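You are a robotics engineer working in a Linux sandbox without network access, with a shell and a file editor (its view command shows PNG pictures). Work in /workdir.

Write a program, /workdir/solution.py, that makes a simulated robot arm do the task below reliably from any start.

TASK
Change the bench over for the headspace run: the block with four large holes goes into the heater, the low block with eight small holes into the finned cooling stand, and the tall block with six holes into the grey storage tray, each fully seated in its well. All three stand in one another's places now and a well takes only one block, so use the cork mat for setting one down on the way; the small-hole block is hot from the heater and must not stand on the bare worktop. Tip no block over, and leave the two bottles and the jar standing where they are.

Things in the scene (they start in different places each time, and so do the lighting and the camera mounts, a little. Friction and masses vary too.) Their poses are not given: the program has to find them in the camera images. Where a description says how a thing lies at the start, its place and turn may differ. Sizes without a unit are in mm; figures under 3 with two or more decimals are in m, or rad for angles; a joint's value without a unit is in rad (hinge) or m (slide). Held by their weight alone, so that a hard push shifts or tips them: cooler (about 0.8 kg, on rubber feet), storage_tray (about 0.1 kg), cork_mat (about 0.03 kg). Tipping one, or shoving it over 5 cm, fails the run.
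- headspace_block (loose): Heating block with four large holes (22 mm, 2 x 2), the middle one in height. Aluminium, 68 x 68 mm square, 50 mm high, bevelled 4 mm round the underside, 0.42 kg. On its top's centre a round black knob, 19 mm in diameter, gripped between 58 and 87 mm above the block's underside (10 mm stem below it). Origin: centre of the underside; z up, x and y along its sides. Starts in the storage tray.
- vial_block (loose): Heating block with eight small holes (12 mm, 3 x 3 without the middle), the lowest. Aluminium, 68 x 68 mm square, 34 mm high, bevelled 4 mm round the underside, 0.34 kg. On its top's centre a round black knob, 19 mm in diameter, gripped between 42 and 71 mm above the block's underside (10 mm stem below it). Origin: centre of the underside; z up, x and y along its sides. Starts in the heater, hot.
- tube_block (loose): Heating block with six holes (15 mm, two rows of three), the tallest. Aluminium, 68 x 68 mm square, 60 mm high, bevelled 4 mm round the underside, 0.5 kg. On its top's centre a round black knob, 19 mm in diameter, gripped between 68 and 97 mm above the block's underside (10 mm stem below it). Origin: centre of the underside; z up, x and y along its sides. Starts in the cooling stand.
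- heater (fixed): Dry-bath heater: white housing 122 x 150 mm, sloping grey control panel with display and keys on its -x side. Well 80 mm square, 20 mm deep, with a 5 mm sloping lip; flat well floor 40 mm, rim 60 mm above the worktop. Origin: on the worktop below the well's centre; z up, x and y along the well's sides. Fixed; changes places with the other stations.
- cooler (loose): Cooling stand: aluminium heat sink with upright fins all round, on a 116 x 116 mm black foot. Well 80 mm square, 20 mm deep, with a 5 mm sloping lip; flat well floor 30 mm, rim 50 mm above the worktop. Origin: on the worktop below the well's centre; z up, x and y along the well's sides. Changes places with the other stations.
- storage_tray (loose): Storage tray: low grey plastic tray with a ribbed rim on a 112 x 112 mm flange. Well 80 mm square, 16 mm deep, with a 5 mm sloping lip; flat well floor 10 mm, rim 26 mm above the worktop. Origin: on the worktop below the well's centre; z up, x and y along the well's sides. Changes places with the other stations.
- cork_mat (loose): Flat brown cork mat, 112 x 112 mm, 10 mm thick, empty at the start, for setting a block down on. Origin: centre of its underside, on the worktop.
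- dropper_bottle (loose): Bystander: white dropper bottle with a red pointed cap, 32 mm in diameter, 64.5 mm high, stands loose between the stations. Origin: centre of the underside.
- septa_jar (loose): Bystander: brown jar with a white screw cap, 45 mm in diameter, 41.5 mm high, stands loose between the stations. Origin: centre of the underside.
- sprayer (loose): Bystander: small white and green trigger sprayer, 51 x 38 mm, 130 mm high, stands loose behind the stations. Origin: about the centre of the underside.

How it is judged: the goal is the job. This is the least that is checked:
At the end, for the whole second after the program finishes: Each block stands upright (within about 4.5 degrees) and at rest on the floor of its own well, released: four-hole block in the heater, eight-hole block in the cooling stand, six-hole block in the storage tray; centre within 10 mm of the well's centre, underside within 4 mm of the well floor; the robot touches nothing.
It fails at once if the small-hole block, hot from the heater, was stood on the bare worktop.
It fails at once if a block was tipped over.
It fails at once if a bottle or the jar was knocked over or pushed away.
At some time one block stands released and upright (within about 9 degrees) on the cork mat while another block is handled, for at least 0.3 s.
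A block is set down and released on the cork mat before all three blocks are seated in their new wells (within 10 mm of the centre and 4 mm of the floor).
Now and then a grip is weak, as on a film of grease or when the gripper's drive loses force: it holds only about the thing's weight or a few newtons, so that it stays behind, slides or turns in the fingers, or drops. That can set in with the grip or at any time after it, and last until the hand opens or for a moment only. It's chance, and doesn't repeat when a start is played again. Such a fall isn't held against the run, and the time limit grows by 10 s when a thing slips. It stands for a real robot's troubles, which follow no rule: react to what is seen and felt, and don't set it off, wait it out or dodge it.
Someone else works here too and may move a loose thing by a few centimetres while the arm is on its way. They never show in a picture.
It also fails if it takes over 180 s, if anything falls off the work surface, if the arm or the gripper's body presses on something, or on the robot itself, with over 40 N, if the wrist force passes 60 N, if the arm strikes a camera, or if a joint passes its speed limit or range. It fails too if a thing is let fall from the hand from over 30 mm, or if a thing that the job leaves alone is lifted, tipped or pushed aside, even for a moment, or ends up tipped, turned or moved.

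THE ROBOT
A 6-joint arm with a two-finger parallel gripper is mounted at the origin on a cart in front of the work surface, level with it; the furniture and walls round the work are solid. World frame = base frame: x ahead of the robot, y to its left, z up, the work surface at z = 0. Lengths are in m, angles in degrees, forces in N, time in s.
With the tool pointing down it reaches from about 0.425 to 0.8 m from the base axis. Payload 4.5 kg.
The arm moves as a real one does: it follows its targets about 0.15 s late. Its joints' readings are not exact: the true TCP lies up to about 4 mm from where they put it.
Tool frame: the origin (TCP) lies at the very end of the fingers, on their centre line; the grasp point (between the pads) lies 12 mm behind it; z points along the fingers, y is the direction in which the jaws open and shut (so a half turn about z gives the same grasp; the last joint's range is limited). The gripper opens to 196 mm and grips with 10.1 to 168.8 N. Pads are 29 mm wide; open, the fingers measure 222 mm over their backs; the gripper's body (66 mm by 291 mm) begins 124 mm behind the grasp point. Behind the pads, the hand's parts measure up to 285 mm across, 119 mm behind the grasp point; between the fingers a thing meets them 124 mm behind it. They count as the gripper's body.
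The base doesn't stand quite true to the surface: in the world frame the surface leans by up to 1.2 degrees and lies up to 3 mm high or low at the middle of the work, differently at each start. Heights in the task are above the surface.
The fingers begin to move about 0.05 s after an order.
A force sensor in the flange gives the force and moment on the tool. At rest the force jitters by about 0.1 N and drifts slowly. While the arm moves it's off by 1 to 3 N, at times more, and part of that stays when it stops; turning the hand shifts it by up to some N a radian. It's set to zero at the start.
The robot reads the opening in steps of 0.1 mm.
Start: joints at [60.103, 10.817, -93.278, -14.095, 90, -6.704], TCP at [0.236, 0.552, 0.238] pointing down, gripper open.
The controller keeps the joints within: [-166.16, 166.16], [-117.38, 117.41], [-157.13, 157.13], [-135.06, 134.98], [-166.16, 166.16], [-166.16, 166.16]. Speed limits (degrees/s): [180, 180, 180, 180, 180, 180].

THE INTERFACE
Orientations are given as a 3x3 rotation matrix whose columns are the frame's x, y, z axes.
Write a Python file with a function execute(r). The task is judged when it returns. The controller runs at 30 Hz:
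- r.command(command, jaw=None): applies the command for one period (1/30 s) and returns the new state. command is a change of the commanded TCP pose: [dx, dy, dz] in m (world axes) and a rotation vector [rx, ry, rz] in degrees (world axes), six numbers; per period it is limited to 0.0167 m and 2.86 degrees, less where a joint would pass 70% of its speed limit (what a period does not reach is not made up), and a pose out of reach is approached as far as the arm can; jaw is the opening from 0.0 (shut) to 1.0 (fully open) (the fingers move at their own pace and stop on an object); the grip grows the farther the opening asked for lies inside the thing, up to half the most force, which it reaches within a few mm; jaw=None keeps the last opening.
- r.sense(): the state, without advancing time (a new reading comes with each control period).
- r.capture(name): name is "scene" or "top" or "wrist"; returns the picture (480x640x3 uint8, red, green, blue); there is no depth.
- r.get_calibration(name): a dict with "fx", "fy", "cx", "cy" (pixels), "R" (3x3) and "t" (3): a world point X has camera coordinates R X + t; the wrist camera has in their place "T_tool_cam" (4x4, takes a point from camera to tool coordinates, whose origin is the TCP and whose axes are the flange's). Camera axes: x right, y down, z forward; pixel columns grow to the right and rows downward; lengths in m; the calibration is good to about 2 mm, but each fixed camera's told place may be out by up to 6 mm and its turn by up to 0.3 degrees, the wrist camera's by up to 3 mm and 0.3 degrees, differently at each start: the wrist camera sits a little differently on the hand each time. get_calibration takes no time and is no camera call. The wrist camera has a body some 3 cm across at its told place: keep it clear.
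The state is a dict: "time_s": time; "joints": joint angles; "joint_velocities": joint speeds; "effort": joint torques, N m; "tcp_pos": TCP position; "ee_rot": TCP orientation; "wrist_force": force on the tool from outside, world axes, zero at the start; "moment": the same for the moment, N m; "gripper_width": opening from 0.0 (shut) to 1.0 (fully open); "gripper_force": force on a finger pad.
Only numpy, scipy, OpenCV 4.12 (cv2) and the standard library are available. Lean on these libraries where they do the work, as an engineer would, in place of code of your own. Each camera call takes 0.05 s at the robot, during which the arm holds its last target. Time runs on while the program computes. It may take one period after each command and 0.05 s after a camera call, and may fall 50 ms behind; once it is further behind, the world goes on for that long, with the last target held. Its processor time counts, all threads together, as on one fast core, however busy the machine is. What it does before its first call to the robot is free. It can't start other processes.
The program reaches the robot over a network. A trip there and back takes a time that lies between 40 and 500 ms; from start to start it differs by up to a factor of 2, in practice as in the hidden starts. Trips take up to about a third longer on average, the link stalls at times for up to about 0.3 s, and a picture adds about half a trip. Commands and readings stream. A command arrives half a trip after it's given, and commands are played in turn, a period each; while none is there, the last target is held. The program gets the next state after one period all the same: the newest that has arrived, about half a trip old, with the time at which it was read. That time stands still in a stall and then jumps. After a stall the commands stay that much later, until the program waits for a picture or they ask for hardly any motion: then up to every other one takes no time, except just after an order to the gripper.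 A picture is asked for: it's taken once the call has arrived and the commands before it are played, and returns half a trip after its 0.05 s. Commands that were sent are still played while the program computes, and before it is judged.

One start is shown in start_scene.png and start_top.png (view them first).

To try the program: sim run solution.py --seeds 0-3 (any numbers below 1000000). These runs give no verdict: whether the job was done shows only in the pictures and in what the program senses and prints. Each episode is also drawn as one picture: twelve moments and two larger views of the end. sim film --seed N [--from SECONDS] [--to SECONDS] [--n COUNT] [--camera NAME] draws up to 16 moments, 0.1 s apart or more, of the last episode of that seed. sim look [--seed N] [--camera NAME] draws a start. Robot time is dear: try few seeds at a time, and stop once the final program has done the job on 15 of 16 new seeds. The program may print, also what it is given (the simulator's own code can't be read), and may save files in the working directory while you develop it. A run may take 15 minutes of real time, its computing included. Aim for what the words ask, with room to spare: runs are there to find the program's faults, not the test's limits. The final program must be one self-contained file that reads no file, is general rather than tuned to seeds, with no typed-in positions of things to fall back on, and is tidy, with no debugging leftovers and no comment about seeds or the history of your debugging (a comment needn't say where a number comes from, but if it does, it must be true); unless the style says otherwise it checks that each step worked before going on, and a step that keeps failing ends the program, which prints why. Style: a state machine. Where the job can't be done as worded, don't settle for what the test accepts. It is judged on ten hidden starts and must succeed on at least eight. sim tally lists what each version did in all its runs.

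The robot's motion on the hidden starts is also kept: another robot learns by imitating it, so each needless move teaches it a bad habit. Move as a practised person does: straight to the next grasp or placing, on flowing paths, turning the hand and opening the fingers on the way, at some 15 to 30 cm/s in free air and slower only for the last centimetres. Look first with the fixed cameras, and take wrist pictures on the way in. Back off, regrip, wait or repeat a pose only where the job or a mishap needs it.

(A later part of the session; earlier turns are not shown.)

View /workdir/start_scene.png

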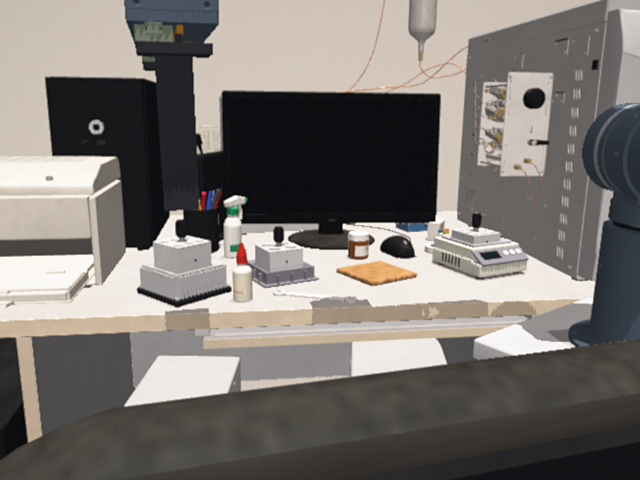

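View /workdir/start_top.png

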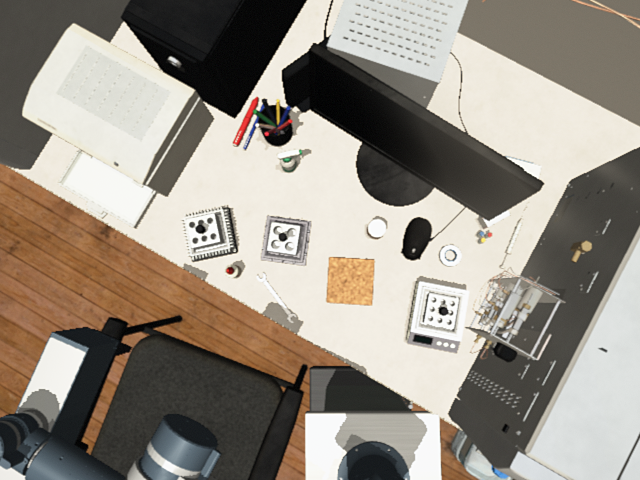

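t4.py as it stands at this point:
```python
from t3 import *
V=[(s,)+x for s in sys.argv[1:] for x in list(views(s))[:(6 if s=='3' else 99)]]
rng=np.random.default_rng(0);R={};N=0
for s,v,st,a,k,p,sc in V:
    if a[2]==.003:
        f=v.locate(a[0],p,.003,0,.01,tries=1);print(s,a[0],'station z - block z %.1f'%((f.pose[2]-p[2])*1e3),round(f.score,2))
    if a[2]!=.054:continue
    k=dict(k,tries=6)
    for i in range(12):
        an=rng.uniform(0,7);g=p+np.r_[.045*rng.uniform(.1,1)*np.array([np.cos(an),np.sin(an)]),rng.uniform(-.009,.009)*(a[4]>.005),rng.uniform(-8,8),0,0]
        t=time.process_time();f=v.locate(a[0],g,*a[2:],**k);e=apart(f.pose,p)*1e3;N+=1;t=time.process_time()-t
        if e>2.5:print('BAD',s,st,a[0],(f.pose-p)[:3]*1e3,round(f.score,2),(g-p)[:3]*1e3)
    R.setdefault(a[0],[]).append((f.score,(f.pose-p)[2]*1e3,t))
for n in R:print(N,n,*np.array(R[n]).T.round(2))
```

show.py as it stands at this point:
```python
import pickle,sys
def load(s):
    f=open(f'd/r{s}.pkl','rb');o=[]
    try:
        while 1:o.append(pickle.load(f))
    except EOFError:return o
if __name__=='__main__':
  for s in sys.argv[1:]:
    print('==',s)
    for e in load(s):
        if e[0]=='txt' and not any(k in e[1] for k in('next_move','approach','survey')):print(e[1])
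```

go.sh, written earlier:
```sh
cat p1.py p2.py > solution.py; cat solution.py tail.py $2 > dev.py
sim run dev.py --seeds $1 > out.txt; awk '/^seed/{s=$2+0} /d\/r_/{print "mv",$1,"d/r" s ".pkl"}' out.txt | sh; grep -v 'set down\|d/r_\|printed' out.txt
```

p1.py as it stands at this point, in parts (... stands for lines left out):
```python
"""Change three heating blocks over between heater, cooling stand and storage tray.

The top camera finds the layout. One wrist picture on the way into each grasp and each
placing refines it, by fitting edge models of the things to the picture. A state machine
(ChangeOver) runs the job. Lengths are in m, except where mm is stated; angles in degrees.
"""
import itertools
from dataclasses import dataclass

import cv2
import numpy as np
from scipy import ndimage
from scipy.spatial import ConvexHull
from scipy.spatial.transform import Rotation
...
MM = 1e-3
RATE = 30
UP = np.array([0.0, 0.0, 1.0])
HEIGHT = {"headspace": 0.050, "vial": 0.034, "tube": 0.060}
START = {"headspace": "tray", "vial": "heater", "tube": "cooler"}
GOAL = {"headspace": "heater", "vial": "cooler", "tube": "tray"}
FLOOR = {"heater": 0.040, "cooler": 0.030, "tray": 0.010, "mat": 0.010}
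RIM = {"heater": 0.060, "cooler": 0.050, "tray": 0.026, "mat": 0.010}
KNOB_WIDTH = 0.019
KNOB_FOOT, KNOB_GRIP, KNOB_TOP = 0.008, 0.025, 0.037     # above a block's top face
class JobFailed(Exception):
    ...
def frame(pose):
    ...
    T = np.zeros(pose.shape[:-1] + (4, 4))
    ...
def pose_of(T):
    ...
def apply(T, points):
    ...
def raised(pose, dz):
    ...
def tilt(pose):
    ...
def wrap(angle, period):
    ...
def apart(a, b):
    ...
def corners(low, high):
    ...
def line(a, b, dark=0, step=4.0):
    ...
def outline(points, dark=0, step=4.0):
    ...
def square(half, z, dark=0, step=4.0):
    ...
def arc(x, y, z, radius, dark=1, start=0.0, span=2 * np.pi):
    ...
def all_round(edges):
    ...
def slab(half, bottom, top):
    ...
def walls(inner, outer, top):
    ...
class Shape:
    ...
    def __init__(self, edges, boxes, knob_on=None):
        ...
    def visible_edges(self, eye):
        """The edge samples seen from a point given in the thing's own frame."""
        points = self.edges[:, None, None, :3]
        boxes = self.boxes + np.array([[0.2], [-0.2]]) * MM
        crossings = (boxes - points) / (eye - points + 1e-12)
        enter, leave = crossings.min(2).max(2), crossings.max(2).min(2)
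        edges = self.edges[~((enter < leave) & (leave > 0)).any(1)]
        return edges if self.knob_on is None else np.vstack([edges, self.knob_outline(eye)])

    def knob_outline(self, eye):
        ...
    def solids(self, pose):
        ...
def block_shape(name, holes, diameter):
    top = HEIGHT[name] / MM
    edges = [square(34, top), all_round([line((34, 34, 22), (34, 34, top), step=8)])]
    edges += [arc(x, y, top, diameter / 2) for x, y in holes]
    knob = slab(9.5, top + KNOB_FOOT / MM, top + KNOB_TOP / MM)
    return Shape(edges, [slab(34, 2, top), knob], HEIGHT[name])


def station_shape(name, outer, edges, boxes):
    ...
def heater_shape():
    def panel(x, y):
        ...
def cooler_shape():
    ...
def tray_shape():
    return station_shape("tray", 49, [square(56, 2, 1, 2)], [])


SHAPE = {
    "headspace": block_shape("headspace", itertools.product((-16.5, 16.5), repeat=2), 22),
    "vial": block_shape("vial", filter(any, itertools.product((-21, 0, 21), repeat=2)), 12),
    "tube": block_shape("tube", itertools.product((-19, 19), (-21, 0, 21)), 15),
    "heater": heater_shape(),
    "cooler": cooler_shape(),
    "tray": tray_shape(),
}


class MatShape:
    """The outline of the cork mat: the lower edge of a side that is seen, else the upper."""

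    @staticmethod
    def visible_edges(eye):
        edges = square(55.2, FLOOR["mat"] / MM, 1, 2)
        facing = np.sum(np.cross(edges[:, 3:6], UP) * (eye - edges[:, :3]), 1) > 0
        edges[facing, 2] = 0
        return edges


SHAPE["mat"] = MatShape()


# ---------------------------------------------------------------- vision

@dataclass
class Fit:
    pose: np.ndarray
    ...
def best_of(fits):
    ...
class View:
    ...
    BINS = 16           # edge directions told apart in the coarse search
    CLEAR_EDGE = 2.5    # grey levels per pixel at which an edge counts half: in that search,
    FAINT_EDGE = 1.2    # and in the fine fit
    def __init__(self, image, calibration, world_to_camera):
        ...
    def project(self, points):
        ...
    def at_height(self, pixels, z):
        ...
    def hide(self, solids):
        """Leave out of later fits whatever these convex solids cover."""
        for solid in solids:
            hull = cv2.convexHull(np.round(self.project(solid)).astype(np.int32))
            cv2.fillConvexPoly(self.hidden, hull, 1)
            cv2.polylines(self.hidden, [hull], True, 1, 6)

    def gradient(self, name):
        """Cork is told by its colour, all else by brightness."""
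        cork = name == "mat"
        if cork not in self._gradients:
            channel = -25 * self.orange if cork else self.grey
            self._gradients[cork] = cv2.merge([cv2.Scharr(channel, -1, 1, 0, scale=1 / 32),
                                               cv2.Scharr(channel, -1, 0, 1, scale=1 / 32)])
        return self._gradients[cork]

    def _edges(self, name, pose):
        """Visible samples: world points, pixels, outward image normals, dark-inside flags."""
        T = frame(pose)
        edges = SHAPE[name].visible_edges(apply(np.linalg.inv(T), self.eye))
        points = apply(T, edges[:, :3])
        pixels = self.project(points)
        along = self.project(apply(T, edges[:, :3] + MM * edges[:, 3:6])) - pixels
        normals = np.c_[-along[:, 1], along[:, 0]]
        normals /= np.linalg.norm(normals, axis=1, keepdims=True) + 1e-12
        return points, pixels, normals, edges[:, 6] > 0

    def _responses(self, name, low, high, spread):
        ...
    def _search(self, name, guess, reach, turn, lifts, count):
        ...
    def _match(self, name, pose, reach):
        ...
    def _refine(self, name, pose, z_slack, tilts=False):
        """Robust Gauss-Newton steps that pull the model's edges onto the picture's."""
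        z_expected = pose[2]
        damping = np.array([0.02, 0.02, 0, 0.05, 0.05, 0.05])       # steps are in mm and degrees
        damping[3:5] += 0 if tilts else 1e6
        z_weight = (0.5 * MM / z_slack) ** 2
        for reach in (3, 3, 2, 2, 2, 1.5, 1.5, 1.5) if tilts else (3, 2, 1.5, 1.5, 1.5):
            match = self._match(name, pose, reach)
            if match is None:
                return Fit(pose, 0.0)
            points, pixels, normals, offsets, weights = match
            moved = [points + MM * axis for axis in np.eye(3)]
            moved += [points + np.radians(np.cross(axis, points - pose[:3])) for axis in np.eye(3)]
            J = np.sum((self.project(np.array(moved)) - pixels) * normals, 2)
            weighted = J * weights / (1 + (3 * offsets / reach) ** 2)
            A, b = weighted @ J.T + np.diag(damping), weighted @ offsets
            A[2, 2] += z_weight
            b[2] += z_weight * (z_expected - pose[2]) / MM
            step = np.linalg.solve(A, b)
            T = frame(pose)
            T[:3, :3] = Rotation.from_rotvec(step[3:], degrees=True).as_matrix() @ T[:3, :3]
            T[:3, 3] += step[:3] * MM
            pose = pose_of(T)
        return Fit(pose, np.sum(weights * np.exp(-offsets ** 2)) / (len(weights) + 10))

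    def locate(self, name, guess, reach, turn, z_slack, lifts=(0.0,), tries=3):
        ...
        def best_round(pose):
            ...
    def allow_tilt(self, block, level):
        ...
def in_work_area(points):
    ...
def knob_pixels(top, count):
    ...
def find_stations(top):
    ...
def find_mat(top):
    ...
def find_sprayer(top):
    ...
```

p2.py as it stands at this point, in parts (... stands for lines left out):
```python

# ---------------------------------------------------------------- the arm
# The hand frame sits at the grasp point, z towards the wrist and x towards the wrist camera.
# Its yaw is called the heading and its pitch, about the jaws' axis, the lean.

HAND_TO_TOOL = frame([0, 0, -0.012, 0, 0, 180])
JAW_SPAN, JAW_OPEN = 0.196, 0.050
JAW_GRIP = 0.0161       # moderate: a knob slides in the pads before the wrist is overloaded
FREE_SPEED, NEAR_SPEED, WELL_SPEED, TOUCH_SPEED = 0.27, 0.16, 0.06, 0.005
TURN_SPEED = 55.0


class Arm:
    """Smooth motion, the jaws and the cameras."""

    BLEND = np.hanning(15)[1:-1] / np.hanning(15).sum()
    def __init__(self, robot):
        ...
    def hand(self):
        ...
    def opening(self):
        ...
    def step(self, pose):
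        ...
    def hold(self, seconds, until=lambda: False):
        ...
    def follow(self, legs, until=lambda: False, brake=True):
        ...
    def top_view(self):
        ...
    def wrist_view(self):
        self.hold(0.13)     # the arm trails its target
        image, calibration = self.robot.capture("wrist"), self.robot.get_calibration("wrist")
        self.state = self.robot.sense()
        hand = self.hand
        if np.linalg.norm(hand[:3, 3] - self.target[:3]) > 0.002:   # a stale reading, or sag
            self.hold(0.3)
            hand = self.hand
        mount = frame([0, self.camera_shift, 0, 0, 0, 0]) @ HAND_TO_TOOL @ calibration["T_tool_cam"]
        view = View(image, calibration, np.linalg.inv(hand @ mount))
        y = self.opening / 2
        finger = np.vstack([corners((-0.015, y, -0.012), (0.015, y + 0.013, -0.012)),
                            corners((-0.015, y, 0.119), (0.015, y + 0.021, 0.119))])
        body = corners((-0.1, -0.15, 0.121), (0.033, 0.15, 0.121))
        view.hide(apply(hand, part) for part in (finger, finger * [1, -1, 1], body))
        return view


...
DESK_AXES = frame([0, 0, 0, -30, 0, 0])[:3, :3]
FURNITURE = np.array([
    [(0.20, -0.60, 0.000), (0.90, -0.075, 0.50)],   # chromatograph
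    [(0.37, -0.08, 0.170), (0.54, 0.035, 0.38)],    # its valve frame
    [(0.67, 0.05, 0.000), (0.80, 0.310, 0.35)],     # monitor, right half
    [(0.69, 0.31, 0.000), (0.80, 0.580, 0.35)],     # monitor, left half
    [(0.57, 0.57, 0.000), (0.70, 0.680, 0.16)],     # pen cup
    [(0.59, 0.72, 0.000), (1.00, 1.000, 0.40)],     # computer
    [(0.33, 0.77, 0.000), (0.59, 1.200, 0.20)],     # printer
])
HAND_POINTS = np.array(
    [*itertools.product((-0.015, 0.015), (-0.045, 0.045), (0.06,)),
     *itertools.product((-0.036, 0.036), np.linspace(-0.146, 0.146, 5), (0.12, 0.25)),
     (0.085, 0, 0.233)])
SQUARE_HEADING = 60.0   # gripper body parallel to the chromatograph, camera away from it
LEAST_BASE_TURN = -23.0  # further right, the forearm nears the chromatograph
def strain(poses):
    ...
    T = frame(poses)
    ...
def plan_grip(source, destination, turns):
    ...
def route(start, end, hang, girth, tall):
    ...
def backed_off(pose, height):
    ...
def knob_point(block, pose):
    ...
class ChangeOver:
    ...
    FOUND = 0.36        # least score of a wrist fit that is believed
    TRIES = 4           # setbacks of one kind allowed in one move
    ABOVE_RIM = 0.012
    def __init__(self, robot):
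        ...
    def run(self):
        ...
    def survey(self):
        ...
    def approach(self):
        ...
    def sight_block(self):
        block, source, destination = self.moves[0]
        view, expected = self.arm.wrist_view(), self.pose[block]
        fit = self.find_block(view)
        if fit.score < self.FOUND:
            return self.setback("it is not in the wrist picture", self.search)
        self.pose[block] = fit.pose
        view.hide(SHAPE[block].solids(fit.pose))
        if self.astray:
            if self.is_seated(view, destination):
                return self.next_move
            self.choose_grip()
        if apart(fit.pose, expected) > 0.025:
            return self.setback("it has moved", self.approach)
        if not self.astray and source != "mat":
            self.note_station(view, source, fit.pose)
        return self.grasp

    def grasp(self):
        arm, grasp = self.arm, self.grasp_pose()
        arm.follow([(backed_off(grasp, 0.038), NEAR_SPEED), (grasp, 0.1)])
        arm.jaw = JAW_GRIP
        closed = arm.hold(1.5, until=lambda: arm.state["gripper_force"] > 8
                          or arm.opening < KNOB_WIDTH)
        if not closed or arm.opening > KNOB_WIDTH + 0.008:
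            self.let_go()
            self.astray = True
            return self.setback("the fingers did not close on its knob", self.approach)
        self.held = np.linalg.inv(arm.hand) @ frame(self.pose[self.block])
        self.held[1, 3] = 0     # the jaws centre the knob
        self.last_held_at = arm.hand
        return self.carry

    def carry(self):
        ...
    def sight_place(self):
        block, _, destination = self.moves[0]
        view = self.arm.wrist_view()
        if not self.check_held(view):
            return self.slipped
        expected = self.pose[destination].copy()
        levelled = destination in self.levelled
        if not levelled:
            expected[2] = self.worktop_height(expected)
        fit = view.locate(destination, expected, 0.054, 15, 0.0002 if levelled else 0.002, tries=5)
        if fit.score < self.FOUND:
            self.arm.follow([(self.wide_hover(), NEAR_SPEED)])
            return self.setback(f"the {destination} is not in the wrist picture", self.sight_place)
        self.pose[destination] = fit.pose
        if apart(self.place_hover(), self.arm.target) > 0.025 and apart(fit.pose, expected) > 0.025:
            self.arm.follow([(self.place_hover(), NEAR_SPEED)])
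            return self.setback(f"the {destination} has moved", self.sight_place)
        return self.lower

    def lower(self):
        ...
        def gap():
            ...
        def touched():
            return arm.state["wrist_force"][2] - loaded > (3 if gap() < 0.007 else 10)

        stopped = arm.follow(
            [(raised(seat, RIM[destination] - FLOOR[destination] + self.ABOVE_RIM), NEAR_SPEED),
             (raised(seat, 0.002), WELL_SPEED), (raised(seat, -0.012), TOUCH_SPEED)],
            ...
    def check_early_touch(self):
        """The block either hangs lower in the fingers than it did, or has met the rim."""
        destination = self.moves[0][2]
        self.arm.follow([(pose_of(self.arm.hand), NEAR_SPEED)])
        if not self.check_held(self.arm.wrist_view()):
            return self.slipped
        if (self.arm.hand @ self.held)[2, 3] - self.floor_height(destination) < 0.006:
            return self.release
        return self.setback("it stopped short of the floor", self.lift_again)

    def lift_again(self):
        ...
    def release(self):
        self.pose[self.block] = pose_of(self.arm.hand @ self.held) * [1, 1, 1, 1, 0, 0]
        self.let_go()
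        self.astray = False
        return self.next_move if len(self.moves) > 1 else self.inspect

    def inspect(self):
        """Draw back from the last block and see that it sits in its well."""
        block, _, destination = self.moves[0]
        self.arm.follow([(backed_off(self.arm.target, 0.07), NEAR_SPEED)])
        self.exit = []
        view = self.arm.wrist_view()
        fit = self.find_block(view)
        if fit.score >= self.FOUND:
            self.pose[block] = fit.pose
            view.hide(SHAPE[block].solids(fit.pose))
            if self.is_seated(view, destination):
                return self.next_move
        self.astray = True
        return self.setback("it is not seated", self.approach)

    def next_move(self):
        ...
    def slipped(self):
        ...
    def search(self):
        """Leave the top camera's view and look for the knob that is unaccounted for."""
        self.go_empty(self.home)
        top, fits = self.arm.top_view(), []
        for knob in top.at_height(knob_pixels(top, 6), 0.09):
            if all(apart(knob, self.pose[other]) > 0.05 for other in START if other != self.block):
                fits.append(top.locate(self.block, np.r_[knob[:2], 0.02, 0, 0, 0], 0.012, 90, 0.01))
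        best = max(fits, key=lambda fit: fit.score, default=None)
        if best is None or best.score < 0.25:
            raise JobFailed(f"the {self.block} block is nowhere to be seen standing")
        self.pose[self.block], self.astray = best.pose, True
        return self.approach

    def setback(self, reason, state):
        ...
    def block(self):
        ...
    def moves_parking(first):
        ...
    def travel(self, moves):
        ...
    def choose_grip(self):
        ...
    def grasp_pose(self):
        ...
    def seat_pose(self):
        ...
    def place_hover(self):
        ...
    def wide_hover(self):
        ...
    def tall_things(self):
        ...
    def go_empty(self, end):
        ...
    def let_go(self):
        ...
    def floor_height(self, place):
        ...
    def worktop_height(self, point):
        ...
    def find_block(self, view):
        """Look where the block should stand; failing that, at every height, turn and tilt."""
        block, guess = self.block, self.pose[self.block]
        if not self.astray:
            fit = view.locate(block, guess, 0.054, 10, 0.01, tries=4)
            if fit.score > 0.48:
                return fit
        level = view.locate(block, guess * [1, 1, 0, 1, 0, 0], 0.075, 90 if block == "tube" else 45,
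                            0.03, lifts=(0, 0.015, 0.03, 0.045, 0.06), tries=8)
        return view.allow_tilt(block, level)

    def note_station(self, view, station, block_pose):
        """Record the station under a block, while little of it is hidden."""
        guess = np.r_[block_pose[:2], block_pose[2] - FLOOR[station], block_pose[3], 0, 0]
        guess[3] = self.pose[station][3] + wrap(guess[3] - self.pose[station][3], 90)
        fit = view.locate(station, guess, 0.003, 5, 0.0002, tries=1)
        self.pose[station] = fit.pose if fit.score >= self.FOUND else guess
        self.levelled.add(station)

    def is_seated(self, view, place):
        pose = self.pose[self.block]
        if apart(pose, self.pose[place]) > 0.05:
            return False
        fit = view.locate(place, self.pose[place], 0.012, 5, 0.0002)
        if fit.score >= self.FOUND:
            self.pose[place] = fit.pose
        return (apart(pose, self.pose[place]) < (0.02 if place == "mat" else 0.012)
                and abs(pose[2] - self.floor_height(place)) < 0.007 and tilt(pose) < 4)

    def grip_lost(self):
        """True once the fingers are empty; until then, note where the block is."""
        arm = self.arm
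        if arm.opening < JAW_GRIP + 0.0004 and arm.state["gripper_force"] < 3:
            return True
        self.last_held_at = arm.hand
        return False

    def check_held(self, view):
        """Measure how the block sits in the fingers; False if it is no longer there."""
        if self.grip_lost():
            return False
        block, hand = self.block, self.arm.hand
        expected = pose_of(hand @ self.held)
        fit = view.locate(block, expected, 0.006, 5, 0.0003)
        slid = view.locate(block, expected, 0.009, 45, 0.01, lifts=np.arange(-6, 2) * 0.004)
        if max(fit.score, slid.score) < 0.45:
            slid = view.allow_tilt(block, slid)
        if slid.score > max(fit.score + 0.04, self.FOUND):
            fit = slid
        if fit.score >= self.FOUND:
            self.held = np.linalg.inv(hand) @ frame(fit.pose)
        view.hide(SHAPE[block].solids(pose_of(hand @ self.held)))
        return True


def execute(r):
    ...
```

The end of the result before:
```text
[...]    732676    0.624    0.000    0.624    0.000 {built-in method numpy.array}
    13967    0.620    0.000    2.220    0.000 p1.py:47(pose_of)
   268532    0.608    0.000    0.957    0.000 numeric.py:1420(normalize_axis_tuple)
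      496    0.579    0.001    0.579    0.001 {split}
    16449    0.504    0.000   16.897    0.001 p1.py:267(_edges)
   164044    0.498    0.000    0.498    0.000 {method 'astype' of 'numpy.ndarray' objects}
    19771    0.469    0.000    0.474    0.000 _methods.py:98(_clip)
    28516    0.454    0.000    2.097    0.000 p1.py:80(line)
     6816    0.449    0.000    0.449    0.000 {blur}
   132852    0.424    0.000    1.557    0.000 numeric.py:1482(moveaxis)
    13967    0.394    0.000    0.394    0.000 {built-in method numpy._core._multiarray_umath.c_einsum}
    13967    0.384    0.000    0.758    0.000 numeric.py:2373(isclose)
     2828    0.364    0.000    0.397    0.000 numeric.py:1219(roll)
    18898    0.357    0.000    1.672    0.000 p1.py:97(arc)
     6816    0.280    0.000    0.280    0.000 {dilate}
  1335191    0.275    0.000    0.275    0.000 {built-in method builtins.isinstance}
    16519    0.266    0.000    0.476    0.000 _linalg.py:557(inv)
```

```bash
cd /workdir; python3 - <<'E'
s=open('p1.py').read()
s=s.replace("import itertools","import functools\nimport itertools")
s=s.replace("edges = [square(34, top), all_round([line((34, 34, 22), (34, 34, top), step=8)])]","edges = [square(34, top), square(34, 4, step=6),\n             all_round([line((34, 34, 22), (34, 34, top), step=8)])]")
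s=s.replace('''        points = self.edges[:, None, None, :3]
        boxes = self.boxes + np.array([[0.2], [-0.2]]) * MM
        crossings = (boxes - points) / (eye - points + 1e-12)
        enter, leave = crossings.min(2).max(2), crossings.max(2).min(2)
        edges = self.edges[~((enter < leave) & (leave > 0)).any(1)]
''','''        points = np.ascontiguousarray(self.edges[:, :3].T)
        boxes = self.boxes + np.array([[0.2], [-0.2]]) * MM
        crossings = (boxes[..., None] - points) / (eye[:, None] - points + 1e-12)
        enter, leave = crossings.min(1).max(1), crossings.max(1).min(1)
        edges = self.edges[~((enter < leave) & (leave > 0)).any(0)]
''')
s=s.replace('''SHAPE["mat"] = MatShape()
''','''@@SHAPE

@functools.lru_cache(maxsize=4096)
def edges_seen_from(name, eye_cm):
    return SHAPE[name].visible_edges(np.array(eye_cm) / 100)
''')
a=s.index("SHAPE = {");b=s.index("class MatShape");blk=s[a:b];s=s[:a]+s[b:]
s=s.replace("@@SHAPE",blk.replace('tray_shape(),\n','tray_shape(),\n    "mat": MatShape(),\n').rstrip()+"\n")
s=s.replace("SHAPE[name].visible_edges(apply(np.linalg.inv(T), self.eye))","edges_seen_from(name, tuple(np.round(100 * (self.eye - pose[:3]) @ T[:3, :3])))")
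s=s.replace('''            moved += [points + np.radians(np.cross(axis, points - pose[:3])) for axis in np.eye(3)]
''','''            moved += list(points + np.radians(np.cross(np.eye(3)[:, None], points - pose[:3])))
''')
open('p1.py','w').write(s)
s=open('p2.py').read()
s=s.replace("JAW_GRIP = 0.0161 ","JAW_GRIP = 0.0168 ").replace("JAW_GRIP + 0.0004","JAW_GRIP + 0.0003")
a=s.index("    def note_station");b=s.index("    def is_seated")
s=s[:a]+'''    def note_station(self, view, station):
        """Record the station under the block, and settle the height of the two together."""
        block = self.pose[self.block]
        guess = raised(block, -FLOOR[station])
        guess[3:] = self.pose[station][3] + wrap(guess[3] - self.pose[station][3], 90), 0, 0
        fit = self.past_block(view).locate(station, guess, 0.003, 5, 0.01, tries=1)
        self.pose[station] = guess
        self.levelled.add(station)
        if fit.score > 0.5 and tilt(block) < 4:
            rise = np.clip(guess[2] - fit.pose[2], -0.003, 0.003) / 2
            self.pose[station] = raised(fit.pose, rise)
            block[2] = self.floor_height(station)
            self.pose[self.block] = view.locate(self.block, block, 0.003, 0, 0.0002, tries=2).pose

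    def past_block(self, view):
        return view.without(SHAPE[self.block].solids(self.pose[self.block]))

'''+s[b:]
s=s.replace("self.note_station(view, source, fit.pose)","self.note_station(view, source)")
s=s.replace("            view.hide(SHAPE[block].solids(fit.pose))\n","").replace("        view.hide(SHAPE[block].solids(fit.pose))\n","")
s=s.replace("fit = view.locate(place,","fit = self.past_block(view).locate(place,")
s=s.replace("        view.hide(SHAPE[block].solids(pose_of(hand @ self.held)))\n","        self.pose[block] = pose_of(hand @ self.held)\n")
s=s.replace("fit = view.locate(destination, expected, 0.054, 15, 0.0002 if levelled else 0.002, tries=5)","fit = self.past_block(view).locate(destination, expected, 0.054, 15,\n                                           0.0002 if levelled else 0.002, tries=6)").replace("0.01, tries=4","0.01, tries=5")
s=s.replace('''        view.hide(apply(hand, part) for part in (finger, finger * [1, -1, 1], body))
        return view''','''        return view.without(apply(hand, part) for part in (finger, finger * [1, -1, 1], body))''')
s=s.replace('''        best = max(fits, key=lambda fit: fit.score, default=None)
        if best is None or best.score''','''        best = best_of(fits)
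        if best.score''')
s=s.replace('''        self.let_go()
        self.astray = False
''','''        off_centre = knob_point(self.block, pose_of(self.held))[1]
        self.arm.camera_shift -= 0.7 * np.clip(off_centre, -0.004, 0.004)
        self.let_go()
        self.astray = False
''')
s=s.replace("self.floor_height(destination) < 0.006","self.floor_height(destination) < 0.008")
s=s.replace("0.06, 0.005","0.06, 0.0045")
open('p2.py','w').write(s)
s=open('p1.py').read()
a=s.index("    def hide");b=s.index("    def gradient")
s=s[:a]+'''    def without(self, solids):
        """This view, less whatever these convex solids cover."""
        view = copy.copy(self)
        view.hidden = self.hidden.copy()
        for solid in solids:
            hull = cv2.convexHull(np.round(self.project(solid)).astype(np.int32))
            cv2.fillConvexPoly(view.hidden, hull, 1)
            cv2.polylines(view.hidden, [hull], True, 1, 6)
        return view

'''+s[b:]
s=s.replace("import functools","import copy\nimport functools")
open('p1.py','w').write(s)
E
OPENBLAS_NUM_THREADS=1 python3 t4.py 1 2 3; cp d/r3.pkl d/r3old.pkl; sh go.sh 3-5;  python3 show.py 3 4 5
```

```text
1 heater station z - block z 0.1 0.67
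1 tray station z - block z -0.0 0.74
1 cooler station z - block z -3.4 0.7
2 heater station z - block z -1.9 0.71
2 tray station z - block z 2.2 0.7
2 cooler station z - block z 2.2 0.73
3 heater station z - block z -5.2 0.65
240 vial [0.57 0.6  0.61 0.63 0.56 0.55 0.5 ] [ 0.72 -0.72 -1.01  0.18 -1.24 -0.43 -5.56] [0.12 0.06 0.11 0.12 0.12 0.11 0.13]
240 mat [0.79 0.84 0.8 ] [5.04 4.92 4.42] [0.11 0.13 0.06]
240 headspace [0.56 0.61] [-0.25 -0.03] [0.12 0.17]
240 heater [0.67 0.55] [-0.05  0.28] [0.11 0.12]
240 tube [0.6  0.58] [-0.76  0.07] [0.11 0.12]
240 tray [0.77 0.73] [0.09 0.58] [0.13 0.14]
240 cooler [0.68 0.65] [-0.28  0.26] [0.07 0.09]
seed 3: ran (38.27 s, 1.19 s of it while the program computed)
  peaks (forces smoothed over 0.04 s; joint_speed as a share of its limit): {'wrist_N': 11.2, 'joint_speed': 0.27}
    All three blocks are seated in their new wells.
seed 4: ran (37.72 s, 1.34 s of it while the program computed)
  peaks (forces smoothed over 0.04 s; joint_speed as a share of its limit): {'wrist_N': 17.5, 'joint_speed': 0.24}
    All three blocks are seated in their new wells.
seed 5: ran (39.55 s, 1.2 s of it while the program computed)
  peaks (forces smoothed over 0.04 s; joint_speed as a share of its limit): {'wrist_N': 15.8, 'joint_speed': 0.3}
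    All three blocks are seated in their new wells.
seed 3 drawn, picture: /workdir/pics/film_42_3.png
seed 4 drawn, picture: /workdir/pics/film_42_4.png
seed 5 drawn, picture: /workdir/pics/film_42_5.png
3 run
== 3
2.9 sight_block  w50.0 F0
     vial [660.2 232.9  41.5   1.4] d[ 0.9  2.3  1.5 -0.3] 0.51
     heater [661.9 231.6   1.8   1.6] d[ 1.7 -1.3  0.3  0.2] 0.65
     vial [660.2 232.9  41.7   1.3] d[ 0.  0.  0. -0.] 0.51
3.5 grasp [60.  0.  0.] w50.0 F0
5.0 carry  w18.4 F0
6.3 sight_place  w17.3 F25
     vial [601.7 376.2  75.6   1.6] d[ 0.9 -0.2  0.1  0.3] 0.53
     vial [601.8 376.5  79.4   1.5] d[1.  0.2 4.  0.2] 0.55
     mat [602.7 380.6   3.3   5.3] d[ 2.3  4.2  1.8 -0.6] 0.81
6.8 lower held [ -0.   -0.9 -59.3 -58.4   0.   -0. ] w17.3 F25
9.0 release gap -1.8 w17.3 F25
11.1 sight_block  w50.0 F0
     headspace [537.4  55.1  11.7   1.6] d[-0.3  3.   1.7 -0.6] 0.52
     tray [537.2  55.8   0.6   0. ] d[-0.2  0.8 -1.1 -1.6] 0.66
     headspace [537.4  55.   11.2   1.7] d[-0.1 -0.1  0.   0. ] 0.51
11.6 grasp [60.   0.  -0.7] w50.0 F0
13.1 carry  w17.8 F7
14.6 sight_place  w17.3 F24
     headspace [662.  232.4 111.7   1.5] d[ 0.2  0.8 -0.1 -0. ] 0.50
     headspace [663.  232.8 114.4   1.5] d[ 1.3  1.1  2.6 -0.1] 0.53
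     heater [662.  232.5   1.9   1.5] d[ 0.1  0.9  0.2 -0.1] 0.63
15.2 lower held [  0.6   0.2 -75.4 -58.4   0.   -0. ] w17.3 F24
16.8 release gap 3.3 w17.3 F24
19.3 sight_block  w50.0 F0
     tube [ 445.  -185.7   27.4   -9.9] d[-0.7  1.1 -2.6 -0.4] 0.58
     cooler [ 448.1 -186.5   -1.4   -8.3] d[ 3.1 -0.8  1.3  1.6] 0.64
     tube [ 445.2 -185.4   27.9   -9.9] d[ 0.1  0.2 -0.1  0. ] 0.58
19.8 grasp [60.  20.   9.5] w50.0 F0
21.3 carry  w18.4 F1
23.1 sight_place  w17.4 F25
     tube [542.5  69.3  77.3   0.4] d[ 0.6  0.9 -0.2  0.4] 0.50
     tube [542.3  68.9  76.2   0.7] d[ 0.4  0.5 -1.3  0.7] 0.51
     tray [538.8  57.7   1.1  -0.2] d[ 1.6  1.8 -0.1 -0.2] 0.68
23.6 lower held [ 30.   -0.2 -80.1 -70.6  -6.8  18.8] w17.4 F25
25.5 release gap -0.2 w17.4 F25
27.7 sight_block  w50.0 F0
     vial [603.7 383.3  13.6   1.2] d[ 0.6  2.3  2.  -0.5] 0.60
28.2 grasp [70.  20.  -9.9] w50.0 F0
29.6 carry  w18.7 F0
32.6 sight_place  w17.4 F25
     vial [ 454.8 -174.9   98.6   -7.8] d[-0.5 -0.9 -0.1  0.4] 0.49
     vial [ 454.7 -175.1   98.4   -7.8] d[-0.6 -1.  -0.3  0.4] 0.49
     cooler [ 448.4 -186.    -2.    -8.2] d[0.3 0.5 0.  0.1] 0.64
33.1 lower held [ 19.    0.  -56.2 -69.6  -7.2  18.7] w17.4 F25
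35.3 release gap -1.1 w17.4 F25
35.4 inspect  w17.4 F25
     vial [ 449.3 -186.5   27.3   -8.5] d[ 0.5 -0.3  0.3 -0.3] 0.62
     cooler [ 448.4 -185.2   -1.8   -8.3] d[-0.1  0.9  0.2 -0.1] 0.61
== 4
2.4 sight_block  w50.0 F0
     vial [587.8 378.4  42.8  -9.9] d[ 6.2 -1.2  2.8  0.2] 0.50
     heater [588.7 377.8  -0.1  -9.8] d[ 0.9 -0.6 -2.9  0.1] 0.68
     vial [587.6 378.3  41.4  -9.8] d[-0.2 -0.2  0.   0.1] 0.50
3.0 grasp [60.  0.  0.] w50.0 F0
4.8 carry  w18.7 F0
6.2 sight_place  w17.3 F25
     vial [551.9 202.1  75.9  -9.8] d[ 0.1 -0.5  0.1 -0. ] 0.50
     vial [552.  202.2  77.   -9.8] d[ 0.1 -0.4  1.2 -0. ] 0.51
     mat [558.5 198.9   2.4   7.5] d[ 7.1 -3.1  1.7  0.2] 0.83
6.8 lower held [ -1.   -0.4 -59.6 -69.8   0.   -0.1] w17.3 F25
8.8 release gap -0.4 w17.3 F25
10.3 sight_block  w50.0 F0
     headspace [505.5   7.2  15.2   0.9] d[ 5.6 -3.8  5.2  0.2] 0.58
     tray [506.2   6.1   4.9  -0.5] d[ 0.7 -1.1 -0.3 -1.3] 0.73
     headspace [505.5   7.1  15.1   0.9] d[-0. -0.  0.  0.] 0.58
10.9 grasp [ 70.    0.  -10.5] w50.0 F0
12.4 carry  w17.8 F5
14.6 sight_place  w17.3 F25
     headspace [589.6 378.6 111.8 -10. ] d[ 0.7  1.   0.  -0.1] 0.51
     headspace [590.  379.3 117.9  -9.9] d[ 1.1  1.7  6.1 -0. ] 0.55
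     heater [588.7 379.6   1.2  -9.9] d[-0.   1.7 -0.1 -0.1] 0.57
15.2 lower held [  0.8  -0.1 -75.8 -69.2   0.1  -0.1] w17.3 F25
16.8 release gap 2.3 w17.3 F25
19.6 sight_block  w50.0 F0
     tube [ 409.  -138.8   34.5   -7.1] d[ 5.9 -6.1  4.5 -0.4] 0.63
     cooler [ 409.5 -138.2    4.2   -7.5] d[ 0.5  0.7 -0.3 -0.3] 0.60
     tube [ 409.  -138.9   34.3   -7.1] d[-0. -0.  0. -0.] 0.63
20.2 grasp [60.   7.   6.2] w50.0 F0
21.7 carry  w18.7 F0
23.1 sight_place  w17.3 F25
     tube [508.2  11.4  81.8  -0.4] d[0.3 1.1 0.1 0.1] 0.56
     tube [508.5  11.7  83.   -0.3] d[0.6 1.4 1.4 0.2] 0.57
     tray [507.8   7.5   5.1  -0.6] d[ 1.6  1.4  0.  -0.1] 0.77
23.6 lower held [ 11.1   0.1 -84.9 -67.2  -2.7   6.4] w17.3 F25
26.2 release gap -2.5 w17.3 F25
27.8 sight_block  w50.0 F0
     vial [559.8 200.9  13.4  -9.9] d[ 0.7  1.5  1.4 -0.1] 0.59
28.3 grasp [60.   7.   2.3] w50.0 F0
29.9 carry  w18.4 F1
32.1 sight_place  w17.3 F25
     vial [ 411.6 -134.7  105.2   -7.3] d[-0.4 -1.1 -0.   0.2] 0.50
     vial [ 411.4 -136.4   97.6   -7.4] d[-0.6 -2.8 -7.7  0.1] 0.51
     cooler [ 409.9 -137.7    4.3   -7.5] d[ 0.5  0.5 -0.  -0. ] 0.61
32.6 lower held [  5.5  -0.2 -59.6 -69.8  -2.4   6.5] w17.3 F25
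34.5 release gap 1.9 w17.3 F25
34.7 inspect  w17.3 F25
     vial [ 411.7 -137.5   38.8   -7.4] d[ 1.3 -0.2  2.5  0.1] 0.56
     cooler [ 409.7 -136.9    4.4   -7.5] d[-0.3  0.7  0.   0. ] 0.61
== 5
2.7 sight_block  w50.0 F0
     headspace [502.2 234.2  11.8  -7.3] d[ 3.4 -0.7  1.8 -0.1] 0.66
     tray [501.8 236.3   2.5  -6.4] d[-0.4  2.1  0.6  0.9] 0.76
     headspace [502.3 234.3  12.1  -7.3] d[ 0.1  0.2 -0.  -0. ] 0.66
3.3 grasp [60. 25.  0.] w50.0 F0
4.9 carry  w17.9 F1
7.4 sight_place  w17.4 F26
     headspace [ 451.2 -178.3   76.    -6.9] d[ 0.9 -0.8 -0.2  0.4] 0.66
     headspace [ 451.1 -178.6   75.5   -6.9] d[ 0.8 -1.1 -0.7  0.4] 0.67
     mat [ 442.6 -205.8   -4.7  -13.9] d[ 5.1 -6.2 -4.8 -0.2] 0.78
8.0 lower held [ 31.4  -1.2 -69.3 -68.9  -9.5  23.1] w17.4 F26
10.3 release gap -0.9 w17.4 F26
12.5 sight_block  w50.0 F0
     tube [642.4 123.7  33.6 -12.6] d[ 5.1  1.2  3.6 -0.2] 0.63
     cooler [641.5 126.5   3.  -10.8] d[-0.9  2.8 -0.7  1.9] 0.59
     tube [642.3 123.6  33.3 -12.7] d[-0.1 -0.1 -0.  -0.1] 0.63
13.2 grasp [60.  0.  6.] w50.0 F0
14.7 carry  w17.8 F5
16.1 sight_place  w17.3 F25
     tube [501.8 235.4  79.   -6.5] d[-0.5 -1.1 -0.1 -0.1] 0.54
     tube [501.7 235.   77.4  -6.4] d[-0.6 -1.6 -1.7  0. ] 0.57
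     tray [500.2 238.5   2.4  -6.5] d[-1.6  2.3  0.2 -0. ] 0.69
16.8 lower held [ -2.    0.  -86.1 -72.8   0.1  -0.1] w17.3 F25
18.5 release gap 2.2 w17.3 F25
20.1 sight_block  w50.0 F0
     vial [465.7  29.4  40.3  -6.2] d[ 3.  -1.3  0.2 -0.1] 0.58
     heater [467.   28.1  -3.9  -5.5] d[ 1.3 -1.3 -4.1  0.7] 0.75
     vial [465.5  29.1  37.7  -6.3] d[-0.1 -0.3  0.1 -0.1] 0.57
20.7 grasp [60.   0.  -4.7] w50.0 F0
22.4 carry  w18.1 F0
23.9 sight_place  w17.3 F25
     vial [644.4 129.8 104.3 -10.9] d[ 3.   3.3  0.2 -0.2] 0.36
     vial [642.5 127.6  97.  -10.8] d[ 1.1  1.1 -7.1 -0. ] 0.55
     cooler [641.6 126.1   3.2 -11. ] d[ 0.1 -0.3 -0.1 -0.2] 0.59
24.5 lower held [  0.9  -0.2 -67.1 -66.3   0.1  -0.1] w17.3 F23
27.4 release gap -3.1 w17.3 F23
29.6 sight_block  w50.0 F0
     headspace [ 442.7 -207.     4.7   -7. ] d[-0.4 -1.5  0.4 -0. ] 0.74
30.2 grasp [60.  25.   1.5] w50.0 F0
31.8 carry  w18.4 F1
33.5 sight_place  w17.4 F25
     headspace [476.   44.2 108.1  -5.5] d[ 0.5  0.6 -0.3 -0. ] 0.73
     headspace [475.9  43.9 107.5  -5.5] d[ 0.4  0.3 -0.9 -0. ] 0.74
     heater [467.5  29.9  -2.3  -5.5] d[ 0.5  1.7  0.1 -0.1] 0.67
34.1 lower held [ 32.4  -0.1 -69.  -68.9  -9.4  23.2] w17.4 F26
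36.3 release gap 0.7 w17.4 F26
36.4 inspect  w17.4 F26
     headspace [469.3  29.9  38.6  -5.4] d[ 1.2 -0.3  0.2  0.1] 0.73
     heater [466.9  29.6  -2.3  -5.4] d[-0.6 -0.2 -0.   0.1] 0.61
```

View /workdir/pics/film_42_5.png

```bash
cd /workdir; python3 - <<'E'
s=open('p2.py').read()
s=s.replace("def check_held(self, view):","def check_held(self, view):").replace('''        if max(fit.score, slid.score) < 0.45:''','''        if slid.pose[2] > expected[2]:      # it can turn or slide down, but not climb
            slid = view.locate(block, np.r_[expected[:3], slid.pose[3:]], 0.006, 0, 0.0003, tries=2)
        if max(fit.score, slid.score) < 0.45:''').replace("raised(seat, 0.002)","raised(seat, 0.0025)")
open('p2.py','w').write(s)
E
sh go.sh 6-13;  python3 show.py 6 7 8 9 10 11 12 13 | grep -E '==|gap' | awk '/==/{printf "\n%s:",$2} /gap/{printf " %s",$4}'
```

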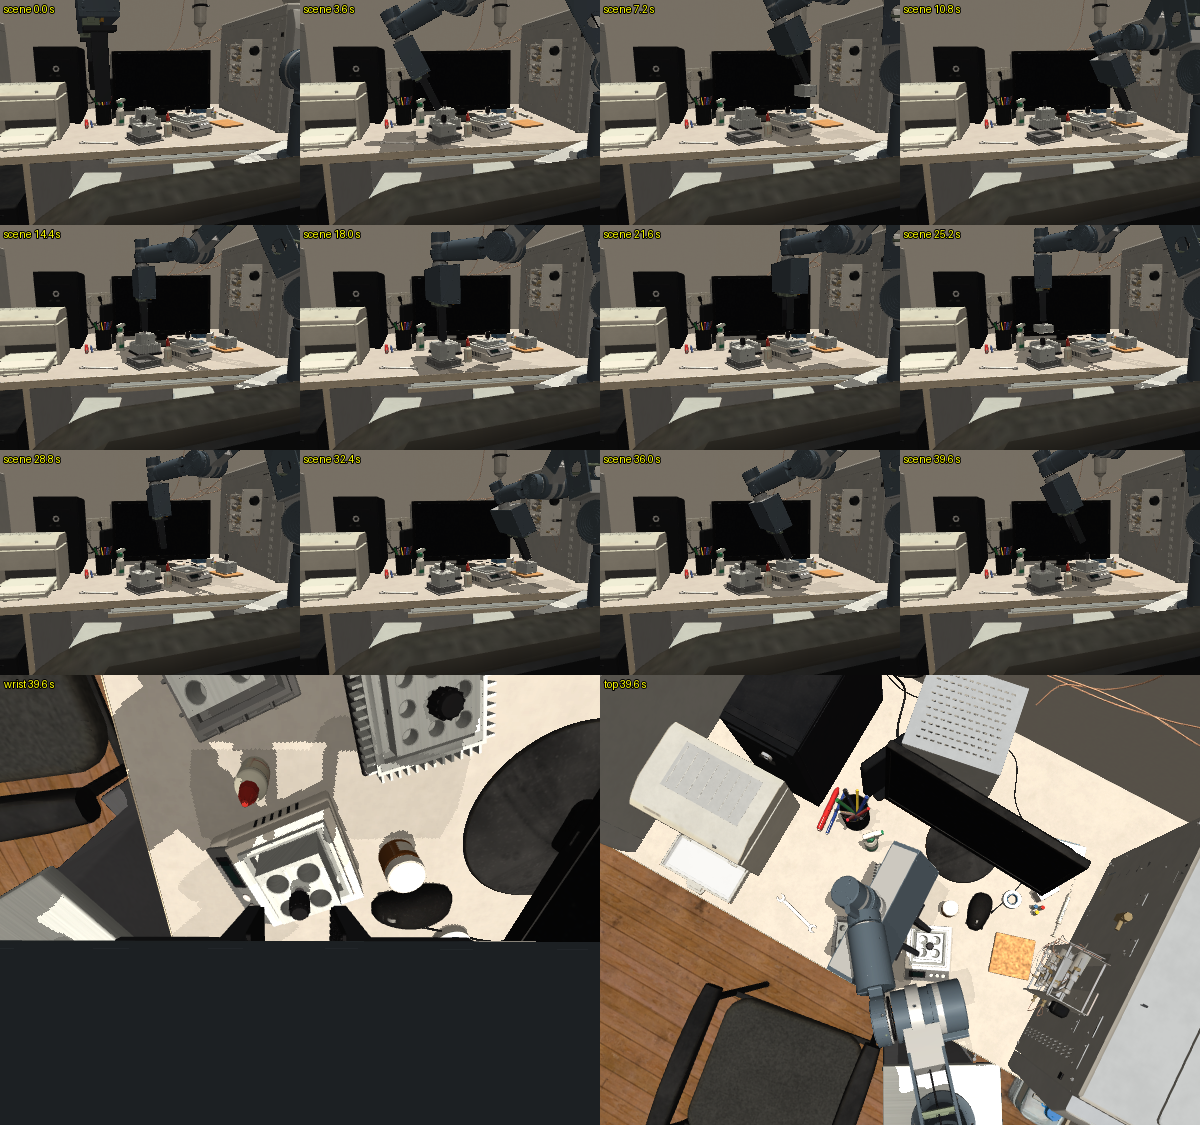

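```text
seed 6: ran (44.43 s, 2.06 s of it while the program computed)
  peaks (forces smoothed over 0.04 s; joint_speed as a share of its limit): {'wrist_N': 15.7, 'joint_speed': 0.39}
    headspace block: it slipped from the fingers
    All three blocks are seated in their new wells.
seed 7: ran (35.84 s, 1.14 s of it while the program computed)
  peaks (forces smoothed over 0.04 s; joint_speed as a share of its limit): {'wrist_N': 13.59, 'joint_speed': 0.31}
    All three blocks are seated in their new wells.
seed 8: ran (38.7 s, 1.31 s of it while the program computed)
  peaks (forces smoothed over 0.04 s; joint_speed as a share of its limit): {'wrist_N': 11.9, 'joint_speed': 0.32}
    All three blocks are seated in their new wells.
seed 9: ran (59.3 s, 1.97 s of it while the program computed)
  peaks (forces smoothed over 0.04 s; joint_speed as a share of its limit): {'wrist_N': 9.6, 'joint_speed': 0.68}
    headspace block: it slipped from the fingers
    tube block: it found no floor
    tube block: it found no floor
    All three blocks are seated in their new wells.
seed 10: ran (46.5 s, 1.21 s of it while the program computed)
  peaks (forces smoothed over 0.04 s; joint_speed as a share of its limit): {'wrist_N': 21.47, 'joint_speed': 0.56}
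    vial block: it stopped short of the floor
    All three blocks are seated in their new wells.
seed 11: ran (47.71 s, 1.98 s of it while the program computed)
  peaks (forces smoothed over 0.04 s; joint_speed as a share of its limit): {'wrist_N': 18.19, 'joint_speed': 0.32}
    headspace block: it slipped from the fingers
    All three blocks are seated in their new wells.
seed 12: ran (41.88 s, 1.14 s of it while the program computed)
  peaks (forces smoothed over 0.04 s; joint_speed as a share of its limit): {'wrist_N': 17.0, 'joint_speed': 0.31}
    All three blocks are seated in their new wells.
seed 13: ran (43.56 s, 1.95 s of it while the program computed)
  peaks (forces smoothed over 0.04 s; joint_speed as a share of its limit): {'wrist_N': 24.72, 'joint_speed': 0.28}
    vial block: it slipped from the fingers
    All three blocks are seated in their new wells.
seed 6 drawn, picture: /workdir/pics/film_50_6.png
seed 7 drawn, picture: /workdir/pics/film_50_7.png
seed 8 drawn, picture: /workdir/pics/film_50_8.png
seed 9 drawn, picture: /workdir/pics/film_50_9.png
seed 10 drawn, picture: /workdir/pics/film_50_10.png
seed 11 drawn, picture: /workdir/pics/film_50_11.png
seed 12 drawn, picture: /workdir/pics/film_50_12.png
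seed 13 drawn, picture: /workdir/pics/film_50_13.png
8 run

6: 0.6 -1.6 0.2 2.4
7: 1.5 -0.2 -1.8 1.8
8: 0.6 -1.3 0.7 0.4
9: 1.8 3.5 0.9 2.1
10: 1.5 -0.9 11.8 1.0 2.1
11: -1.5 -0.8 -2.6 -3.1
12: -1.3 1.0 -0.4 2.6
13: 2.3 1.0 -0.1 0.6
```

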